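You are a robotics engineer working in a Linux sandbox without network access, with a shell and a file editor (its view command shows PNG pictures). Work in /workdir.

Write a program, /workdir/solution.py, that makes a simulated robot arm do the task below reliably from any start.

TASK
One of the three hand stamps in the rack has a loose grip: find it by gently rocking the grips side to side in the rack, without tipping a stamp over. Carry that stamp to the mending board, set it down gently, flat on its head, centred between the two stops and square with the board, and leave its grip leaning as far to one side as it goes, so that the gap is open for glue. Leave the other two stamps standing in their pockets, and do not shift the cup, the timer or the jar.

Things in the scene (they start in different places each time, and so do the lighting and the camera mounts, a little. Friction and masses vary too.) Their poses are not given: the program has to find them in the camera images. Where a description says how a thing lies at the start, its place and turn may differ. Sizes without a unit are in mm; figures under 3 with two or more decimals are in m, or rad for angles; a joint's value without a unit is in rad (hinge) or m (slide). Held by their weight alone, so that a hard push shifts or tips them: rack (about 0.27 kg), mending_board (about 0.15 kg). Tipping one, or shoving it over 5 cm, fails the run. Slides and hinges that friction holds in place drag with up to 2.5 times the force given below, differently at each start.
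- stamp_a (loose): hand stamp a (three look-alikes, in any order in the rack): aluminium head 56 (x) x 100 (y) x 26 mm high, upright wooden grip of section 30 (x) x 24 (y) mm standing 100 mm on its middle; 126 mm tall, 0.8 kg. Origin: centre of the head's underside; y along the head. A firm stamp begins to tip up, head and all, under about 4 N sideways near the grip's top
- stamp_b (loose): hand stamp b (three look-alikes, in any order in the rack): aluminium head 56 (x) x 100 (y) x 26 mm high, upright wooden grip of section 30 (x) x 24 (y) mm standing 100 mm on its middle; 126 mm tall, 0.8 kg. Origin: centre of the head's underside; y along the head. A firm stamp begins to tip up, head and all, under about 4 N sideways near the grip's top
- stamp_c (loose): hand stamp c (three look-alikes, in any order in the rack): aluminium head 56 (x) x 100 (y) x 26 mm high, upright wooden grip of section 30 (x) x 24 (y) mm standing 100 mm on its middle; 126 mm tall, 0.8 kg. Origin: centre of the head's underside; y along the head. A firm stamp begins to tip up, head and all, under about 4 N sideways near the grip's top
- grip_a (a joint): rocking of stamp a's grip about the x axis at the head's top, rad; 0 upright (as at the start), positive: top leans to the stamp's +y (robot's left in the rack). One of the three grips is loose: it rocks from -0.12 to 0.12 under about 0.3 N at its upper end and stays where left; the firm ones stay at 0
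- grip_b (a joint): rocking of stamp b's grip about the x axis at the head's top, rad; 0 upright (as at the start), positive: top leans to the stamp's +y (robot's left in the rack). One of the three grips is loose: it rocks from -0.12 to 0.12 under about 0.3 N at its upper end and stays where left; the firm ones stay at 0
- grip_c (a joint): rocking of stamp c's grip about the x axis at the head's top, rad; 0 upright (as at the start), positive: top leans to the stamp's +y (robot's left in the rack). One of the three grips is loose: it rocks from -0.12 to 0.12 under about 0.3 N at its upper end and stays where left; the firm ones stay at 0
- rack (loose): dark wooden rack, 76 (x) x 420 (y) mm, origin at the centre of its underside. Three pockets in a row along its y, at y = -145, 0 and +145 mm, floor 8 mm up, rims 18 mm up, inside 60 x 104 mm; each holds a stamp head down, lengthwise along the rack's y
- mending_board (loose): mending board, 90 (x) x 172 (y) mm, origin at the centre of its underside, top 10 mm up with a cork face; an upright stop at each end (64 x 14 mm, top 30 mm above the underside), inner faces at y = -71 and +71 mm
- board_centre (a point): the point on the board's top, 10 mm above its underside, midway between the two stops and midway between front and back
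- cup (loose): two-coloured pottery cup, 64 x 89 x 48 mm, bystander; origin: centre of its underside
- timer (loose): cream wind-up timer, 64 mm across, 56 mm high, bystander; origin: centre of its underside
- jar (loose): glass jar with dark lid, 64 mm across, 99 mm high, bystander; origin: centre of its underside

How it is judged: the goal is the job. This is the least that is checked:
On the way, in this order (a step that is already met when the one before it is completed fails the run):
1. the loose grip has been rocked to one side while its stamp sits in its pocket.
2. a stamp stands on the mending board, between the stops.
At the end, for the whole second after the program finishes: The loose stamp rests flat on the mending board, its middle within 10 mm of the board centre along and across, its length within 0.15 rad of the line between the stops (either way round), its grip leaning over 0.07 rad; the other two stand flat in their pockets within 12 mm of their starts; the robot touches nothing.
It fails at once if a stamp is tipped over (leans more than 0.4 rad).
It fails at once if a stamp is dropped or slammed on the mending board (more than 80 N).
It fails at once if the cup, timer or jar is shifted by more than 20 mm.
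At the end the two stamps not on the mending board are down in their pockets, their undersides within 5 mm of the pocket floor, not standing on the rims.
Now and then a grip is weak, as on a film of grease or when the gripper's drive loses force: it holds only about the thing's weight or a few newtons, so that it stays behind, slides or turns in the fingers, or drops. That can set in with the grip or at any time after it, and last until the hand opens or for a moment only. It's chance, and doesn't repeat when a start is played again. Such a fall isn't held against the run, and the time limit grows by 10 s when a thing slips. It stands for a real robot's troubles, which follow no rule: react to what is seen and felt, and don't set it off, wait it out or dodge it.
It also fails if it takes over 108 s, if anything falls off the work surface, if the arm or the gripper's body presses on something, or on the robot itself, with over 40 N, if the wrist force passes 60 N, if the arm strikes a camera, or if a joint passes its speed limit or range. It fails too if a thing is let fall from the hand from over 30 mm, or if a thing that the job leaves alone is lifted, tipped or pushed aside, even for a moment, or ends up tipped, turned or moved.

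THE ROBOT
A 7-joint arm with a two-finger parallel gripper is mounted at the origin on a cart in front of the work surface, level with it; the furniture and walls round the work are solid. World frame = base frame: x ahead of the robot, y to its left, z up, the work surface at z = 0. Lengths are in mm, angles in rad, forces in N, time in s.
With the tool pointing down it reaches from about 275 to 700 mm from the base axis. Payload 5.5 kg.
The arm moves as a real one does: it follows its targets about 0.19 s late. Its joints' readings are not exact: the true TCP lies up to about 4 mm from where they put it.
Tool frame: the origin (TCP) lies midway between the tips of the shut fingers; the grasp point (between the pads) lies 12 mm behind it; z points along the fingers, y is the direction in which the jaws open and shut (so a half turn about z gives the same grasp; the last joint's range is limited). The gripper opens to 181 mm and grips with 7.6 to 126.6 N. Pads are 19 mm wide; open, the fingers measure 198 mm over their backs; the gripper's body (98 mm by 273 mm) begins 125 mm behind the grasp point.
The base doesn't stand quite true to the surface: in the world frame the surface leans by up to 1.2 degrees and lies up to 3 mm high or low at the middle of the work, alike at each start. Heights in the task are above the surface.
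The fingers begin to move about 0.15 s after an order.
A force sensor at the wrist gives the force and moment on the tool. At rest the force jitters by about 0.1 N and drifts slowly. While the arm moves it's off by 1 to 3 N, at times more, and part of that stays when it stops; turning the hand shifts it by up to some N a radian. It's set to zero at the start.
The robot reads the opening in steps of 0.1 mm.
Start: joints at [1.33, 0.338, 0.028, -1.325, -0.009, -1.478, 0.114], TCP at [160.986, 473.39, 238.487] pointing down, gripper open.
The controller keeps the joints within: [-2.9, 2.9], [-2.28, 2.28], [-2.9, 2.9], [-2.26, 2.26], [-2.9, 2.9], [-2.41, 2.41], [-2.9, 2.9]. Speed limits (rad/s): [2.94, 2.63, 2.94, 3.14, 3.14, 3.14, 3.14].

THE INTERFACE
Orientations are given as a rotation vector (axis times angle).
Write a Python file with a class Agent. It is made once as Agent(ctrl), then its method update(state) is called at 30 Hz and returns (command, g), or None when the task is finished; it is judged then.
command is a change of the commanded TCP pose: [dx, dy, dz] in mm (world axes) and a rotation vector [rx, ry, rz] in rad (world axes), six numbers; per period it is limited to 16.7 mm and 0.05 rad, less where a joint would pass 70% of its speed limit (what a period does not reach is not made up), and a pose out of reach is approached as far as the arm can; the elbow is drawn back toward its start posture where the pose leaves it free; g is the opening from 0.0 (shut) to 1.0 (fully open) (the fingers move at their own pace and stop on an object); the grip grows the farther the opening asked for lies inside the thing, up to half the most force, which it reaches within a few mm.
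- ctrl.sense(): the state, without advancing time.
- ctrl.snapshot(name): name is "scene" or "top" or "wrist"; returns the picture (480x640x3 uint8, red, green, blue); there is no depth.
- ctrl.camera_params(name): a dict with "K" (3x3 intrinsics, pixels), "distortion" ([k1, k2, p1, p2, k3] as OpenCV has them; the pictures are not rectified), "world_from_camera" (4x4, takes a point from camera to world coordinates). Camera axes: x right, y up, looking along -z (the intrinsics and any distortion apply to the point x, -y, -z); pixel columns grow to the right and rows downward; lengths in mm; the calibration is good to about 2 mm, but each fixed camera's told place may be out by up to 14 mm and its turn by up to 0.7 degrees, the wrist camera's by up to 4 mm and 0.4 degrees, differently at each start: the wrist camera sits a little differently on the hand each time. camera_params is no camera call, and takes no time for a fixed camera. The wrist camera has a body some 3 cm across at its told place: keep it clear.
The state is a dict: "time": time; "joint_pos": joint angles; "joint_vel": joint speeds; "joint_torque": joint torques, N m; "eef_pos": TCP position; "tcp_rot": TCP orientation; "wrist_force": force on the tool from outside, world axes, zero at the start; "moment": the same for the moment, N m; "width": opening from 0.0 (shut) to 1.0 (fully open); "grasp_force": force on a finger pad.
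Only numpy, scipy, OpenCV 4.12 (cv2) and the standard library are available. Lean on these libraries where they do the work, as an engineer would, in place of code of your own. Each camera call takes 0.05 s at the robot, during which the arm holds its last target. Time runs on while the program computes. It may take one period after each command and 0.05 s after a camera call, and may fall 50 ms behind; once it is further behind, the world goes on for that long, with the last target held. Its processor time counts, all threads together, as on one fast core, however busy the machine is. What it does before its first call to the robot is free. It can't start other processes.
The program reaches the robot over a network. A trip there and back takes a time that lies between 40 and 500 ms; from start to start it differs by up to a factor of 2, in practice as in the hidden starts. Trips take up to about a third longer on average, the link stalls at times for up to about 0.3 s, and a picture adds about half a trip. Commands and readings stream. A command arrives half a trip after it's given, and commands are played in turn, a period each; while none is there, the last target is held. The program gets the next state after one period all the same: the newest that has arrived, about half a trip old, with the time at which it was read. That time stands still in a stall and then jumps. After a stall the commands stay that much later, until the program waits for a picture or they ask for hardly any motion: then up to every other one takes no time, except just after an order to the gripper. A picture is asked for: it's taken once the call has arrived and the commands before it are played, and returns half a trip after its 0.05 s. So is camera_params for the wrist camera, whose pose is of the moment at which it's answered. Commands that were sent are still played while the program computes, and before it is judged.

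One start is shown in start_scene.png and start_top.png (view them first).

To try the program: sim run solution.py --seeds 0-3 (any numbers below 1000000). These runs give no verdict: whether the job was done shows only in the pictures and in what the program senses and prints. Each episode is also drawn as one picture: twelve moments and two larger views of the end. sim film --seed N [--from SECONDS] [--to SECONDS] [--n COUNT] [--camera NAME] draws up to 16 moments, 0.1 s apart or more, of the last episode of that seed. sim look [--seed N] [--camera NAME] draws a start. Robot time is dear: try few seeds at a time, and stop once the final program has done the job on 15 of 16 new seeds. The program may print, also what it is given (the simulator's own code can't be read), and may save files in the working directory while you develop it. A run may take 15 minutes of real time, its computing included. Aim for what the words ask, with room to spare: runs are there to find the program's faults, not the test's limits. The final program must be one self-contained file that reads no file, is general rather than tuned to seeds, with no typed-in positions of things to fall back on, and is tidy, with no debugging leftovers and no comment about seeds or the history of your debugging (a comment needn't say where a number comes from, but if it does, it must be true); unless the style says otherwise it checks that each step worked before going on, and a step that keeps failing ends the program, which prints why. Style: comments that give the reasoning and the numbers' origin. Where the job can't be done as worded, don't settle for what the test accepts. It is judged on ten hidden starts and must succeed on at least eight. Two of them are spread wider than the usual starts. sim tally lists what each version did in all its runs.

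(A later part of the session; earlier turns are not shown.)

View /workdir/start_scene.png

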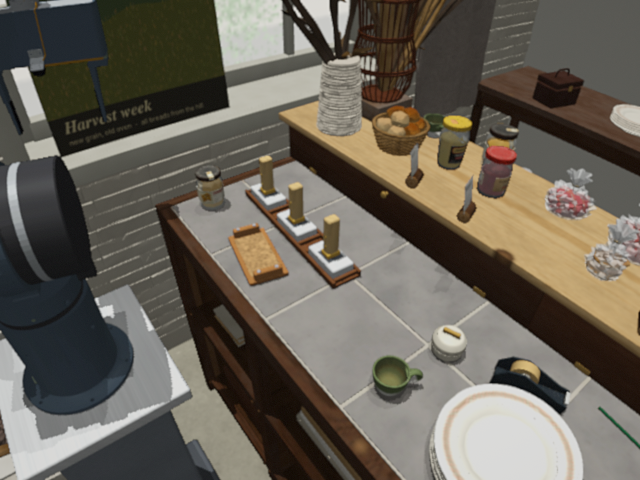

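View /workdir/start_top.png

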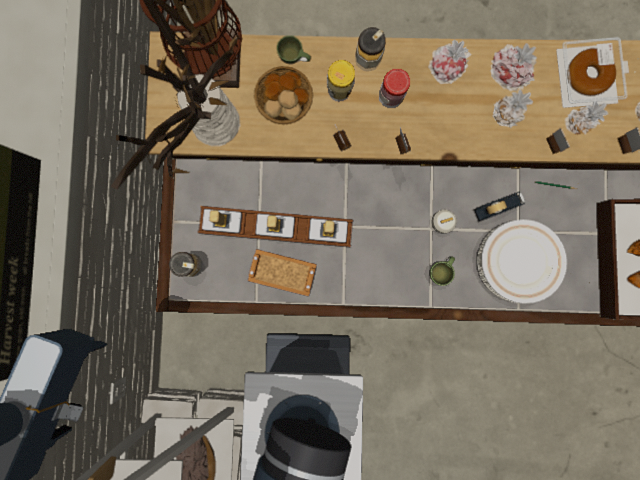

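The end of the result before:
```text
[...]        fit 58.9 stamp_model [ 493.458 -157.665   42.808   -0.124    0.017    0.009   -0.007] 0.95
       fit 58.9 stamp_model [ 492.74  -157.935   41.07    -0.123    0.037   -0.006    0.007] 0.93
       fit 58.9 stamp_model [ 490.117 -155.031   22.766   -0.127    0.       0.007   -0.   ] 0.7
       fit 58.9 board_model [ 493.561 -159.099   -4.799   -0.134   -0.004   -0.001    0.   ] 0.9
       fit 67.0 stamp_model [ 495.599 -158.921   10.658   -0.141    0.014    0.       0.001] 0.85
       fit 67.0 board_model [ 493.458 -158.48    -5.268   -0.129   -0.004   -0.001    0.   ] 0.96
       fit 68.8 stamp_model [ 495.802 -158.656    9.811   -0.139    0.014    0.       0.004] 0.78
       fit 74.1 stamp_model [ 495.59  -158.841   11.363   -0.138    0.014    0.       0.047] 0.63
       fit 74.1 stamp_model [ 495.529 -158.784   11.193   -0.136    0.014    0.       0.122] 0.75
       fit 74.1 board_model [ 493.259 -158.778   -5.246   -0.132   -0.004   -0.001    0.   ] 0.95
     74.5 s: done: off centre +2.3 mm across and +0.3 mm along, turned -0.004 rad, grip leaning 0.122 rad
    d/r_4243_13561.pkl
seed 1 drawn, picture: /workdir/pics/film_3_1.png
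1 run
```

View /workdir/pics/film_3_1.png

```bash
cd /workdir; cat > lg.py <<'E'
import pickle,sys,numpy as np
np.set_printoptions(precision=2,suppress=True,linewidth=200)
D=pickle.load(open(sys.argv[1],'rb'))
for a in sys.argv[2:]:
    t0,t1,k=map(float,a.split(':'));print()
    for t,p,g,s in [l for l in D['log'] if t0<l[3]['time']<t1][::int(k)]:
        print('%.2f'%s['time'],t[-16:],p.round(1),(s['eef_pos']-p).round(1),round(g,1),round(s['width']*181,1),s['wrist_force'].round(1),s['moment'],round(s['grasp_force'],1))
E
python3 lg.py d/r_4243_13561.pkl 12:15.6:3 32:39:6 45:50:6 59:66:4
```

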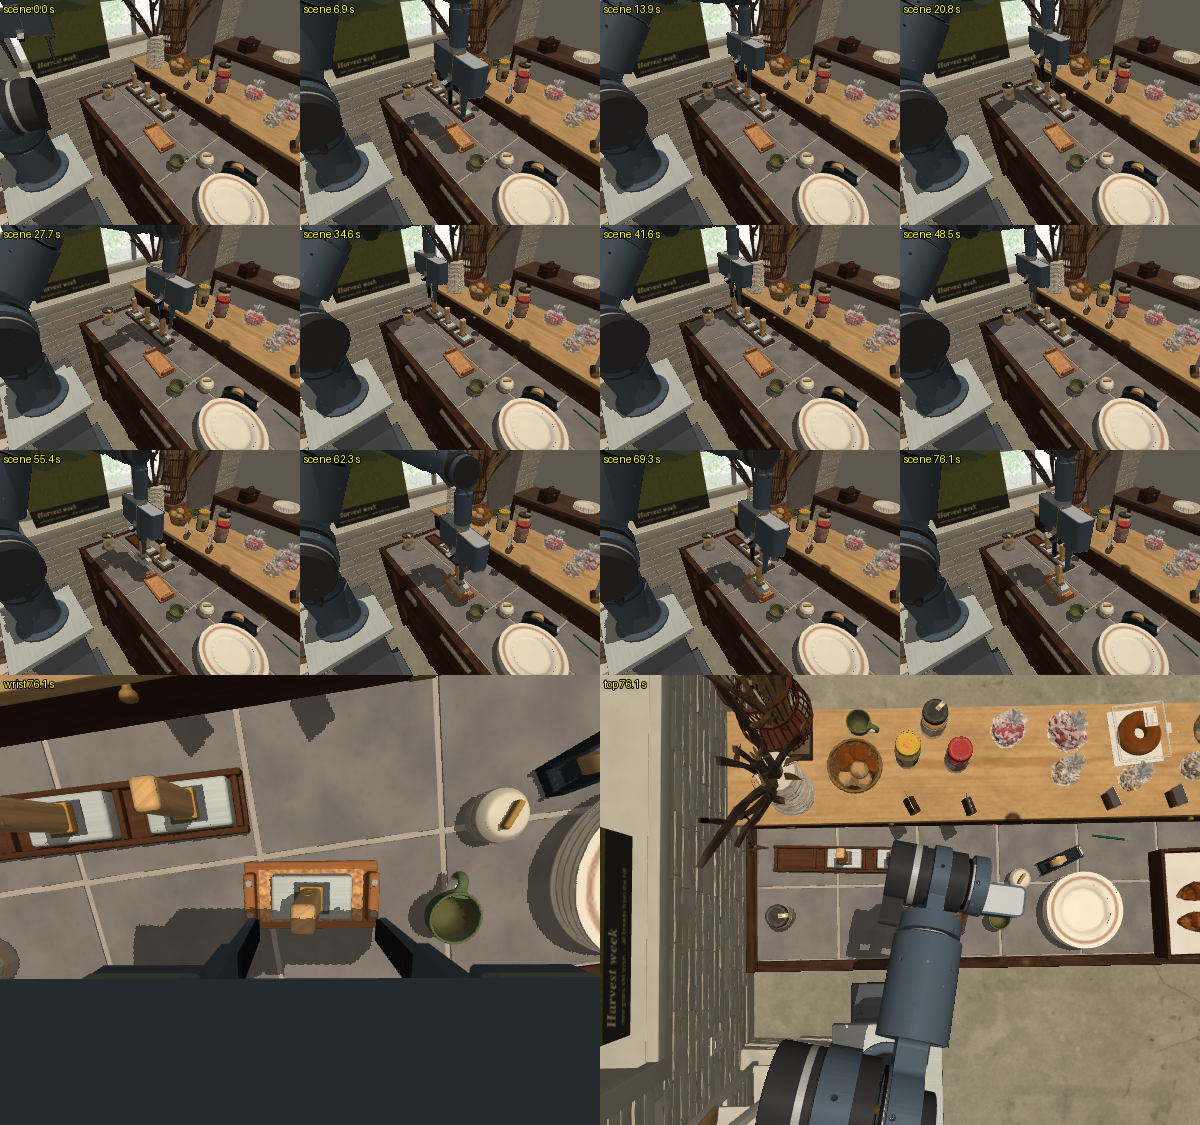

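```text

12.03 look/settle/wait [631.6 135.6 107.9] [-0.7  2.  -0.9] 96.0 96.0 [-5.7 -0.1 -0.1] [ 0.04  0.04 -0.04] 0.0
12.62 grip/set_fingers [631.6 135.6 107.9] [0.1 0.3 0.4] 89.9 96.0 [-6.1  0.3  0.5] [ 0.    0.02 -0.03] 0.0
12.73 grip/set_fingers [631.6 135.6 107.9] [0.1 0.3 0.4] 80.7 96.0 [-6.3  0.2  0.6] [ 0.01  0.02 -0.03] 0.0
12.83 grip/set_fingers [631.6 135.6 107.9] [0.1 0.3 0.4] 71.5 96.0 [-6.3  0.2  0.4] [ 0.    0.01 -0.03] 0.0
12.93 _stamp/push_grip [631.6 135.6 107.9] [0.1 0.2 0.4] 68.3 96.0 [-6.3  0.4  0.4] [ 0.    0.02 -0.03] 0.0
13.03 _stamp/push_grip [631.6 135.6 107.9] [0.1 0.3 0.3] 68.0 94.5 [-6.4  0.3  0.6] [ 0.    0.02 -0.03] 0.0
13.13 _stamp/push_grip [631.6 135.6 107.9] [0.  0.4 0.2] 67.7 86.3 [-6.2  0.3  0.8] [ 0.01  0.03 -0.02] 0.0
13.22 _stamp/push_grip [631.6 135.6 107.9] [0.  0.3 0.1] 67.4 81.0 [-6.  -0.1  0.5] [-0.    0.03 -0.02] 0.0
13.33 _stamp/push_grip [631.6 135.6 107.9] [0.2 0.2 0.5] 67.1 71.1 [-6.   0.4  0.5] [ 0.    0.03 -0.03] 0.0
13.43 _stamp/push_grip [631.6 135.6 107.9] [0.2 0.2 0.7] 66.8 68.7 [-5.9  0.2  0.3] [-0.    0.02 -0.03] 0.0
13.53 _stamp/push_grip [631.6 135.6 107.9] [0.2 0.2 0.6] 66.5 68.0 [-6.1  0.3  0.6] [-0.01  0.02 -0.03] 0.0
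13.63 _stamp/push_grip [631.6 135.6 107.9] [0.2 0.3 0.5] 66.2 67.6 [-6.2  0.   0.3] [-0.    0.02 -0.03] 0.0
13.73 _stamp/push_grip [631.6 135.6 107.9] [0.1 0.3 0.4] 65.9 67.3 [-6.1  0.3  0.4] [-0.    0.02 -0.03] 0.0
13.82 _stamp/push_grip [631.6 135.6 107.9] [0.1 0.3 0.4] 65.6 67.1 [-6.   0.4  0.3] [-0.    0.02 -0.03] 0.0
13.92 _stamp/push_grip [631.6 135.6 107.9] [0.1 0.3 0.4] 65.3 66.8 [-6.1  0.5  0.5] [ 0.    0.02 -0.03] 0.0
14.03 _stamp/push_grip [631.6 135.6 107.9] [0.1 0.3 0.5] 65.0 66.5 [-6.   0.5  0.2] [ 0.    0.03 -0.03] 0.0
14.13 _stamp/push_grip [631.6 135.6 107.9] [0.1 0.3 0.4] 64.7 66.2 [-6.2  0.4  0.3] [-0.    0.03 -0.02] 0.0
14.22 _stamp/push_grip [631.6 135.6 107.9] [0.1 0.3 0.4] 64.4 65.9 [-6.   0.2  0.1] [-0.    0.02 -0.03] 0.0
14.32 _stamp/push_grip [631.6 135.6 107.9] [0.1 0.3 0.4] 64.1 65.6 [-6.   0.4  0.4] [ 0.01  0.01 -0.02] 0.0
14.42 _stamp/push_grip [631.6 135.6 107.9] [0.1 0.3 0.4] 63.8 65.3 [-6.2  0.3  0.2] [ 0.01  0.03 -0.03] 0.0
14.53 _stamp/push_grip [631.6 135.6 107.9] [0.1 0.3 0.4] 63.5 64.9 [-6.1  0.2  0.3] [ 0.    0.02 -0.03] 0.0
14.61 _stamp/push_grip [631.6 135.6 107.9] [0.1 0.3 0.4] 63.2 64.7 [-6.3  0.3  0.5] [-0.01  0.02 -0.03] 0.0
14.73 _stamp/push_grip [631.6 135.6 107.9] [0.1 0.1 0.4] 62.9 64.3 [-6.3 -0.2  0.2] [-0.21  0.05 -0.03] 0.4
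14.79 _stamp/push_grip [631.6 135.6 107.9] [0.2 0.1 0.4] 62.6 64.2 [-6.  -0.9  0.2] [-0.26  0.06 -0.04] 0.5
14.93 _go_of_push/wait [631.6 135.6 107.9] [ 0.1 -0.1  0.4] 96.0 63.8 [-6.2 -1.4  0.2] [-0.46  0.06 -0.02] 0.8
15.03 _go_of_push/wait [631.6 135.6 107.9] [0.1 0.  0.4] 96.0 63.5 [-6.  -1.5 -0.1] [-0.43  0.02 -0.03] 0.8
15.12 _go_of_push/wait [631.6 135.6 107.9] [0.1 0.1 0.4] 96.0 63.2 [-6.1 -1.4 -0. ] [-0.44 -0.   -0.03] 0.8
15.23 _go_of_push/wait [631.6 135.6 107.9] [0.1 0.2 0.4] 96.0 62.9 [-6.2 -1.4  0. ] [-0.45  0.01 -0.02] 0.8
15.31 _go_of_push/wait [631.6 135.6 107.9] [0.1 0.2 0.4] 96.0 62.7 [-6.  -1.2 -0.3] [-0.41  0.   -0.03] 0.7
15.43 p/push_grip/move [631.6 135.2 107.9] [0.1 0.9 0.4] 96.0 77.7 [-6.1  0.1  0.6] [ 0.01  0.01 -0.03] 0.0
15.53 p/push_grip/move [631.5 130.8 107.9] [0.2 5.5 0.4] 96.0 92.6 [-6.1  0.2  0.1] [ 0.    0.03 -0.03] 0.0

32.29 grip/set_fingers [636.8 280.5 107.7] [ 0.4 -0.   0.7] 89.4 96.0 [-6.4  0.1  0.2] [ 0.    0.03 -0.03] 0.0
32.49 grip/set_fingers [636.8 280.5 107.7] [0.2 0.1 0.7] 69.6 96.0 [-6.6  0.5  0.1] [-0.    0.03 -0.03] 0.0
32.68 _stamp/push_grip [636.8 280.5 107.7] [0.2 0.2 0.7] 65.8 94.8 [-6.6  0.2  0.2] [-0.    0.04 -0.03] 0.0
32.88 _stamp/push_grip [636.8 280.5 107.7] [-0. -0.  0.] 65.2 77.1 [-6.4  0.3  0.2] [-0.01  0.03 -0.04] 0.0
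33.08 _stamp/push_grip [636.8 280.5 107.7] [-0.2  0.2 -0. ] 64.6 66.3 [-6.6  0.1  0.2] [ 0.    0.02 -0.04] 0.0
33.28 _stamp/push_grip [636.8 280.5 107.7] [-0.3  0.2  0. ] 64.0 65.5 [-6.3  0.1  0. ] [-0.01  0.03 -0.03] 0.0
33.48 _stamp/push_grip [636.8 280.5 107.7] [-0.3  0.1  0. ] 63.4 64.8 [-6.4 -0.2 -0. ] [ 0.    0.03 -0.04] 0.0
33.67 _stamp/push_grip [636.8 280.5 107.7] [-0.4  0.1  0. ] 62.8 64.3 [-6.4  0.1  0.1] [-0.    0.02 -0.03] 0.0
33.88 _stamp/push_grip [636.8 280.5 107.7] [-0.3 -0.2  0.1] 62.2 63.7 [-7.  -0.6 -0.2] [-0.13  0.15 -0.05] 0.3
34.08 _stamp/push_grip [636.8 280.5 107.7] [-0.5  0.   0. ] 61.6 63.1 [-6.  -0.5  0.3] [-0.19 -0.1  -0.01] 0.3
34.28 _stamp/push_grip [636.8 280.5 107.7] [-0.5 -0.   0.1] 61.0 62.5 [-5.9 -0.6  0.4] [-0.2  -0.11 -0.02] 0.3
34.47 _stamp/push_grip [636.8 280.5 107.7] [-0.7 -0.1 -0.4] 60.4 62.0 [-6.4 -0.9  0.7] [-0.21 -0.01 -0.03] 0.3
34.67 _stamp/push_grip [636.8 280.5 107.7] [-0.1  0.3 -0. ] 59.8 61.3 [-6.9 -0.5 -0.1] [-0.13  0.12 -0.05] 0.3
34.89 _stamp/push_grip [636.8 280.5 107.7] [0.1 0.2 0.1] 59.2 60.7 [-6.7 -0.6 -0.2] [-0.13  0.16 -0.05] 0.3
35.09 _stamp/push_grip [636.8 280.5 107.7] [0.2 0.2 0.2] 58.6 60.1 [-6.7 -0.4 -0.1] [-0.14  0.16 -0.04] 0.3
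35.29 _stamp/push_grip [636.8 280.5 107.7] [0.2 0.4 0.3] 58.0 59.5 [-6.1 -0.3  0.1] [-0.15 -0.03 -0.02] 0.3
35.48 _stamp/push_grip [636.8 280.5 107.7] [0.2 0.3 0.3] 57.4 58.9 [-6.  -0.4  0.4] [-0.17 -0.02 -0.02] 0.3
35.68 _stamp/push_grip [636.8 280.5 107.7] [0.2 0.3 0.3] 56.1 58.3 [-6.4 -0.5  0.7] [-0.17  0.   -0.03] 0.3
35.88 _stamp/push_grip [636.8 280.5 107.7] [0.2 0.2 0.3] 54.5 57.7 [-6.1 -0.2  0.6] [-0.17  0.04 -0.03] 0.3
36.05 _stamp/push_grip [636.8 280.5 107.7] [0.2 0.2 0.3] 52.9 57.1 [-6.5 -0.5  0.8] [-0.18  0.08 -0.04] 0.3
36.29 _stamp/push_grip [636.8 280.5 107.7] [0.  0.4 0.3] 51.3 55.3 [-5.9 -0.2  1.2] [-0.19 -0.09 -0.02] 0.3
36.48 _stamp/push_grip [636.8 280.5 107.7] [0.5 0.5 0.7] 49.7 53.7 [-6.7 -0.3 -0. ] [-0.13  0.14 -0.05] 0.2
36.67 _stamp/push_grip [636.8 280.5 107.7] [0.5 0.4 0.7] 48.6 52.2 [-6.8 -0.5  0.3] [-0.15  0.2  -0.05] 0.3
36.88 _stamp/push_grip [636.8 280.5 107.7] [0.5 0.3 0.7] 48.0 50.5 [-7.  -0.7  0.5] [-0.16  0.2  -0.05] 0.3
37.08 _stamp/push_grip [636.8 280.5 107.7] [0.4 0.6 0.7] 47.4 49.1 [-5.7 -0.7  0.9] [-0.17 -0.11 -0.02] 0.3
37.25 _stamp/push_grip [636.8 280.5 107.7] [0.4 0.6 0.7] 46.8 48.5 [-5.8 -0.5  0.8] [-0.16 -0.09 -0.03] 0.3
37.48 _stamp/push_grip [636.8 280.5 107.7] [0.4 0.5 0.7] 46.2 47.7 [-6.  -0.7  0.7] [-0.17 -0.04 -0.03] 0.3
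37.67 _stamp/push_grip [636.8 280.5 107.7] [0.5 0.5 0.8] 45.6 47.2 [-6.1 -0.6  0.7] [-0.16  0.01 -0.03] 0.3
37.89 _stamp/push_grip [636.8 280.5 107.7] [0.4 0.5 0.7] 45.0 46.5 [-5.6 -0.6  0.9] [-0.18 -0.12 -0.03] 0.3
38.08 _go_of_push/wait [636.8 280.5 107.7] [0.3 0.6 0.7] 96.0 46.0 [-5.7 -1.5  0.3] [-0.48 -0.08 -0.02] 0.8
38.28 _go_of_push/wait [636.8 280.5 107.7] [0.3 0.5 0.7] 96.0 45.4 [-6.  -1.9  0.3] [-0.55  0.04 -0.04] 1.0
38.48 _go_of_push/wait [636.8 280.5 107.7] [0.3 0.5 0.7] 96.0 44.7 [-6.  -1.8  0.1] [-0.54  0.05 -0.04] 0.9
38.69 p/push_grip/move [636.5 272.9 107.7] [0.5 8.1 0.2] 96.0 80.8 [-5.7  0.3 -0. ] [ 0.01  0.03 -0.03] 0.0
38.89 p/push_grip/move [635.7 251.5 107.7] [ 1.2 29.4  0.1] 96.0 95.8 [-5.7  0.2  0.3] [-0.01  0.02 -0.03] 0.0

45.02 look/settle/wait [635.9 260.5  60.7] [0.1 0.5 0.6] 96.0 96.0 [-5.8 -0.3  0. ] [-0.01  0.02 -0.04] 0.0
45.72 pick/set_fingers [635.9 260.5  60.7] [0.1 0.5 0.6] 73.1 96.0 [-6.  -0.2 -0.1] [ 0.    0.02 -0.03] 0.0
45.92 pick/set_fingers [635.9 260.5  60.7] [0.1 0.5 0.6] 51.6 96.0 [-6.1  0.1  0.2] [-0.    0.04 -0.03] 0.0
46.12 pick/set_fingers [635.9 260.5  60.7] [0.1 0.5 0.6] 42.7 88.7 [-6.  -0.3 -0.1] [-0.    0.03 -0.04] 0.0
46.30 pick/set_fingers [635.9 260.5  60.7] [0.1 0.5 0.6] 33.8 59.5 [-6.1 -0.2 -0.1] [-0.01  0.03 -0.03] 0.0
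46.49 pick/set_fingers [635.9 260.5  60.7] [-0.1  0.4  0.1] 24.9 47.7 [-6.4 -0.7  0.9] [-0.16  0.03 -0.04] 0.3
46.72 pick/set_fingers [635.9 260.5  60.7] [ 0.1 -0.3  0.1] 16.0 37.7 [-6.2 -1.1  0.5] [-0.14  0.03 -0.04] 0.3
46.91 _board/pick/wait [635.9 260.5  60.7] [ 0.1 -0.3  0.1] 16.0 29.3 [-6.2 -0.8  0.5] [-0.13  0.03 -0.04] 0.3
47.11 _board/pick/wait [635.9 260.5  60.7] [ 0.1 -0.3  0.1] 16.0 23.7 [-5.7 -1.8  2.7] [-0.54 -0.03 -0.04] 63.2
47.32 _board/pick/move [635.9 260.5  64.1] [ 0.1 -0.3 -3.3] 16.0 23.7 [-5.8 -1.7  2.8] [-0.51 -0.01 -0.04] 63.2
47.52 _board/pick/move [635.9 260.5  73.6] [  0.1  -0.4 -12.8] 16.0 23.7 [-6.  -1.6  2.7] [-0.51 -0.01 -0.04] 63.2
47.71 _board/pick/move [635.9 260.5  83.3] [  0.1  -0.4 -22.5] 16.0 23.7 [-5.8 -1.9  2.7] [-0.5  -0.02 -0.04] 63.2
47.92 _board/pick/move [635.9 260.5  93. ] [ -2.6  -2.2 -29.4] 16.0 23.7 [-6.1  1.7 -9.7] [ 0.48 -0.    0.  ] 63.2
48.12 _board/pick/move [635.9 260.5 102.2] [ -0.5  -1.3 -24.9] 16.0 23.7 [-5.8 -0.9 -7.8] [-0.06 -0.01 -0.03] 63.2
48.32 pick/settle/wait [635.9 260.5 104.3] [ -0.9   1.8 -16.1] 16.0 23.7 [-6.5  0.8 -8.3] [ 0.14  0.13 -0.03] 63.2
48.50 pick/settle/wait [635.9 260.5 104.3] [-0.6  1.7 -7.2] 16.0 23.7 [-6.1  0.3 -8.1] [-0.03  0.04 -0.03] 63.2
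48.71 pick/settle/wait [635.9 260.5 104.3] [-0.3  2.1 -0.5] 16.0 23.7 [-5.8 -0.  -8. ] [ 0.01  0.04 -0.03] 63.2
48.88 pick/settle/wait [635.9 260.5 104.3] [-0.2  0.8  0.2] 16.0 23.7 [-5.8 -0.1 -8.4] [-0.05  0.04 -0.03] 63.2
49.09 board/carry/move [635.7 260.4 104.3] [0.2 0.4 0.3] 16.0 23.7 [-5.9 -0.1 -7.8] [-0.04  0.03 -0.03] 63.2
49.30 board/carry/move [629.4 257.2 104.3] [6.6 3.5 0.3] 16.0 23.7 [-5.9 -0.3 -8. ] [-0.03  0.03 -0.03] 63.2
49.51 board/carry/move [619.6 252.4 104.3] [16.4  8.4  0.3] 16.0 23.7 [-5.8 -0.4 -8.6] [-0.03  0.03 -0.04] 63.2
49.71 board/carry/move [609.8 247.5 104.3] [25.6 13.3  2.6] 16.0 23.7 [-3.9 -0.8 -7.6] [-0.08 -0.32 -0.03] 63.2
49.92 board/carry/move [600.  242.7 104.3] [25.  10.4  1.5] 16.0 23.7 [-6.3  0.  -7.9] [-0.11  0.04 -0.03] 63.2

59.55 rd/set_down/move [ 493.8 -158.3  104.2] [0.7 0.3 0.1] 16.0 23.7 [-6.3  0.2 -8.4] [-0.01  0.04 -0.04] 63.2
59.71 rd/set_down/move [ 493.9 -158.4  102.3] [0.7 0.3 2.1] 16.0 23.7 [-6.3  0.3 -8.4] [-0.02  0.04 -0.04] 63.2
59.83 rd/set_down/move [ 493.9 -158.5   98.4] [0.6 0.4 6. ] 16.0 23.7 [-6.4  0.3 -8.9] [-0.01  0.06 -0.04] 63.2
59.97 rd/set_down/move [ 494.  -158.6   94.5] [ 0.8  0.5 10.6] 16.0 23.7 [-6.1  0.1 -8.8] [-0.02  0.05 -0.04] 63.2
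60.10 rd/set_down/move [ 494.1 -158.8   90.5] [ 0.5  0.6 14.5] 16.0 23.7 [-6.2  0.1 -8.7] [-0.03 -0.01 -0.04] 63.2
60.21 rd/set_down/move [ 494.2 -158.9   86.6] [-0.6  0.8 16.9] 16.0 23.7 [-7.   0.  -8.7] [ 0.    0.12 -0.04] 63.2
60.37 rd/set_down/move [ 494.3 -159.    82.6] [ 0.6  0.5 18.1] 16.0 23.7 [-6.  -0.2 -7.9] [-0.02  0.03 -0.04] 63.2
60.51 rd/set_down/move [ 494.4 -159.1   78.7] [ 0.3  0.6 16.9] 16.0 23.7 [-6.8 -0.3 -8.9] [-0.01  0.05 -0.03] 63.2
60.62 rd/set_down/move [ 494.5 -159.3   75. ] [-0.2  0.7 15.9] 16.0 23.7 [-6.9  0.4 -8.8] [-0.    0.05 -0.04] 63.2
60.77 rd/set_down/move [ 494.6 -159.3   73.7] [-0.2  0.6 12.4] 16.0 23.7 [-7.2  0.4 -8.1] [-0.    0.04 -0.04] 63.2
60.90 o_board/set_down [ 494.6 -159.3   73.4] [-0.1  0.4  9.1] 16.0 23.7 [-6.7  0.8 -8.3] [-0.01  0.05 -0.03] 63.2
61.04 o_board/set_down [ 494.6 -159.3   72.9] [0.  0.2 5.4] 16.0 23.7 [-6.9  0.5 -8.5] [-0.01  0.04 -0.03] 63.2
61.17 o_board/set_down [ 494.6 -159.3   72.4] [-0.1  0.2  3. ] 16.0 23.7 [-6.7  0.7 -8.8] [-0.01  0.05 -0.04] 63.2
61.31 o_board/set_down [ 494.6 -159.3   72. ] [0.  0.3 2.2] 16.0 23.7 [-6.4  0.3 -8.3] [-0.01  0.03 -0.04] 63.2
61.42 o_board/set_down [ 494.6 -159.3   71.5] [0.2 0.3 2.3] 16.0 23.7 [-6.5  0.5 -8.4] [-0.01  0.03 -0.05] 63.2
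61.57 o_board/set_down [ 494.6 -159.3   71. ] [0.3 0.5 2.3] 16.0 23.7 [-6.5 -0.2 -8.7] [-0.01  0.04 -0.04] 63.2
61.71 o_board/set_down [ 494.6 -159.3   70.6] [0.2 0.6 2.1] 16.0 23.7 [-6.3  0.4 -8.4] [-0.01  0.04 -0.05] 63.2
61.81 o_board/set_down [ 494.6 -159.3   70.1] [0.2 0.3 2.2] 16.0 23.7 [-6.2  0.1 -8.1] [-0.05  0.04 -0.04] 63.2
61.97 o_board/set_down [ 494.6 -159.3   69.6] [0.1 0.3 2.1] 16.0 23.7 [-6.7  0.3 -8.1] [-0.02  0.04 -0.04] 63.2
62.11 o_board/set_down [ 494.6 -159.3   69.2] [0.2 0.3 2.1] 16.0 23.7 [-6.4  0.1 -8.2] [-0.    0.03 -0.03] 63.2
62.24 o_board/set_down [ 494.6 -159.3   68.7] [0.1 0.3 2.1] 16.0 23.7 [-6.5  0.6 -8.1] [-0.01  0.04 -0.03] 63.2
62.37 o_board/set_down [ 494.6 -159.3   68.2] [0.2 0.3 2.1] 16.0 23.7 [-6.2  0.6 -8.5] [-0.01  0.04 -0.04] 63.2
62.51 o_board/set_down [ 494.6 -159.3   67.8] [0.1 0.3 2.1] 16.0 23.7 [-6.2  0.5 -8.4] [-0.02  0.05 -0.04] 63.2
62.64 o_board/set_down [ 494.6 -159.3   67.3] [0.1 0.3 2.1] 16.0 23.7 [-6.4  0.3 -8.4] [-0.01  0.04 -0.04] 63.2
62.77 o_board/set_down [ 494.6 -159.3   66.8] [0.2 0.2 2.2] 16.0 23.7 [-6.   0.5 -8.7] [-0.02  0.04 -0.05] 63.2
62.88 o_board/set_down [ 494.6 -159.3   66.4] [0.2 0.3 2.3] 16.0 23.7 [-6.3  0.  -8.7] [-0.01  0.04 -0.04] 63.2
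63.00 o_board/set_down [ 494.6 -159.3   65.9] [0.1 0.3 2.3] 16.0 23.7 [-5.9  0.3 -8.7] [-0.01  0.04 -0.03] 63.2
63.15 o_board/set_down [ 494.6 -159.3   65.4] [0.1 0.3 2.3] 16.0 23.7 [-6.3  0.4 -8.6] [-0.01  0.05 -0.04] 63.2
63.30 o_board/set_down [ 494.6 -159.3   65. ] [0.2 0.3 2.2] 16.0 23.7 [-5.8  0.4 -8.7] [-0.01  0.05 -0.05] 63.2
63.44 o_board/set_down [ 494.6 -159.3   64.5] [0.1 0.3 2.2] 16.0 23.7 [-6.   0.2 -8.8] [-0.01  0.04 -0.04] 63.2
63.58 o_board/set_down [ 494.6 -159.3   64. ] [0.1 0.3 2.2] 16.0 23.7 [-6.1  0.2 -8.8] [-0.01  0.05 -0.04] 63.2
63.70 o_board/set_down [ 494.6 -159.3   63.6] [0.1 0.3 2.2] 16.0 23.7 [-5.9  0.4 -7.6] [-0.01  0.04 -0.04] 63.2
63.82 o_board/set_down [ 494.6 -159.3   63.1] [0.2 0.3 2.3] 16.0 23.7 [-5.9  0.9 -6.5] [ 0.07  0.07 -0.05] 63.2
63.94 rd/set_down/wait [ 494.6 -159.3   64.4] [0.4 0.2 0.9] 16.0 23.7 [-6.3  1.9  2.8] [ 0.47  0.39 -0.06] 63.2
64.11 rd/set_down/wait [ 494.6 -159.3   64.4] [0.5 0.2 0.8] 16.0 23.7 [-8.5  4.1 16.5] [ 1.09  1.04 -0.06] 63.2
64.23 ease/set_fingers [ 494.6 -159.3   64.4] [0.5 0.2 0.7] 19.1 23.7 [-10.3   4.9  24.6] [ 1.46  1.38 -0.06] 63.2
64.38 ease/set_fingers [ 494.6 -159.3   64.4] [0.5 0.2 0.7] 25.2 23.7 [-11.1   5.3  25.5] [ 1.54  1.6  -0.06] 63.2
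64.50 ease/set_fingers [ 494.6 -159.3   64.4] [0.5 0.2 0.7] 31.4 23.7 [-11.4   5.6  26.4] [ 1.62  1.78 -0.06] 63.2
64.63 ard/release/wait [ 494.6 -159.3   64.4] [0.5 0.2 0.7] 96.0 23.7 [-12.    6.   27.6] [ 1.71  1.93 -0.05] 63.2
64.77 ard/release/wait [ 494.6 -159.3   64.4] [0.6 0.2 0.7] 96.0 23.9 [-11.8   4.5  24. ] [ 1.09  1.78 -0.12] 21.1
64.90 ard/release/wait [ 494.6 -159.3   64.4] [0.5 0.  0.6] 96.0 28.1 [-6.3  0.5 -0.3] [ 0.02  0.05 -0.04] 0.0
65.03 ard/release/wait [ 494.6 -159.3   64.4] [ 0.5 -0.1  0.6] 96.0 34.2 [-6.2  0.5  0.4] [ 0.01  0.03 -0.03] 0.0
65.17 ard/release/wait [ 494.6 -159.3   64.4] [0.7 0.4 0.5] 96.0 56.1 [-6.1  0.7  0.1] [ 0.01  0.03 -0.03] 0.0
65.30 ard/release/move [ 494.6 -159.3   65.1] [ 0.7  0.2 -0.1] 96.0 82.9 [-5.5  0.7  0.5] [-0.03 -0.04 -0.03] 0.0
65.40 ard/release/move [ 494.6 -159.3   78. ] [  0.    0.3 -13.4] 96.0 94.3 [-6.1  0.9 -0.2] [ 0.01  0.04 -0.03] 0.0
65.57 ard/release/move [ 494.6 -159.3  103.1] [ -0.1   0.3 -38.5] 96.0 96.0 [-6.3  0.6 -0.1] [ 0.01  0.04 -0.03] 0.0
65.70 ard/release/move [ 494.6 -159.3  128.9] [ -0.1   0.3 -64.4] 96.0 96.0 [-6.4  0.9  0. ] [ 0.01  0.03 -0.03] 0.0
65.84 ard/release/move [ 494.6 -159.3  152.6] [ -4.9   1.1 -87.4] 96.0 96.0 [-8.   0.7 -1.7] [-0.01  0.1  -0.05] 0.0
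65.96 ard/release/move [ 494.6 -159.3  161.1] [ -6.1   1.4 -82.4] 96.0 96.0 [-5.8 -0.  -1.6] [-0.01  0.01 -0.04] 0.0
```

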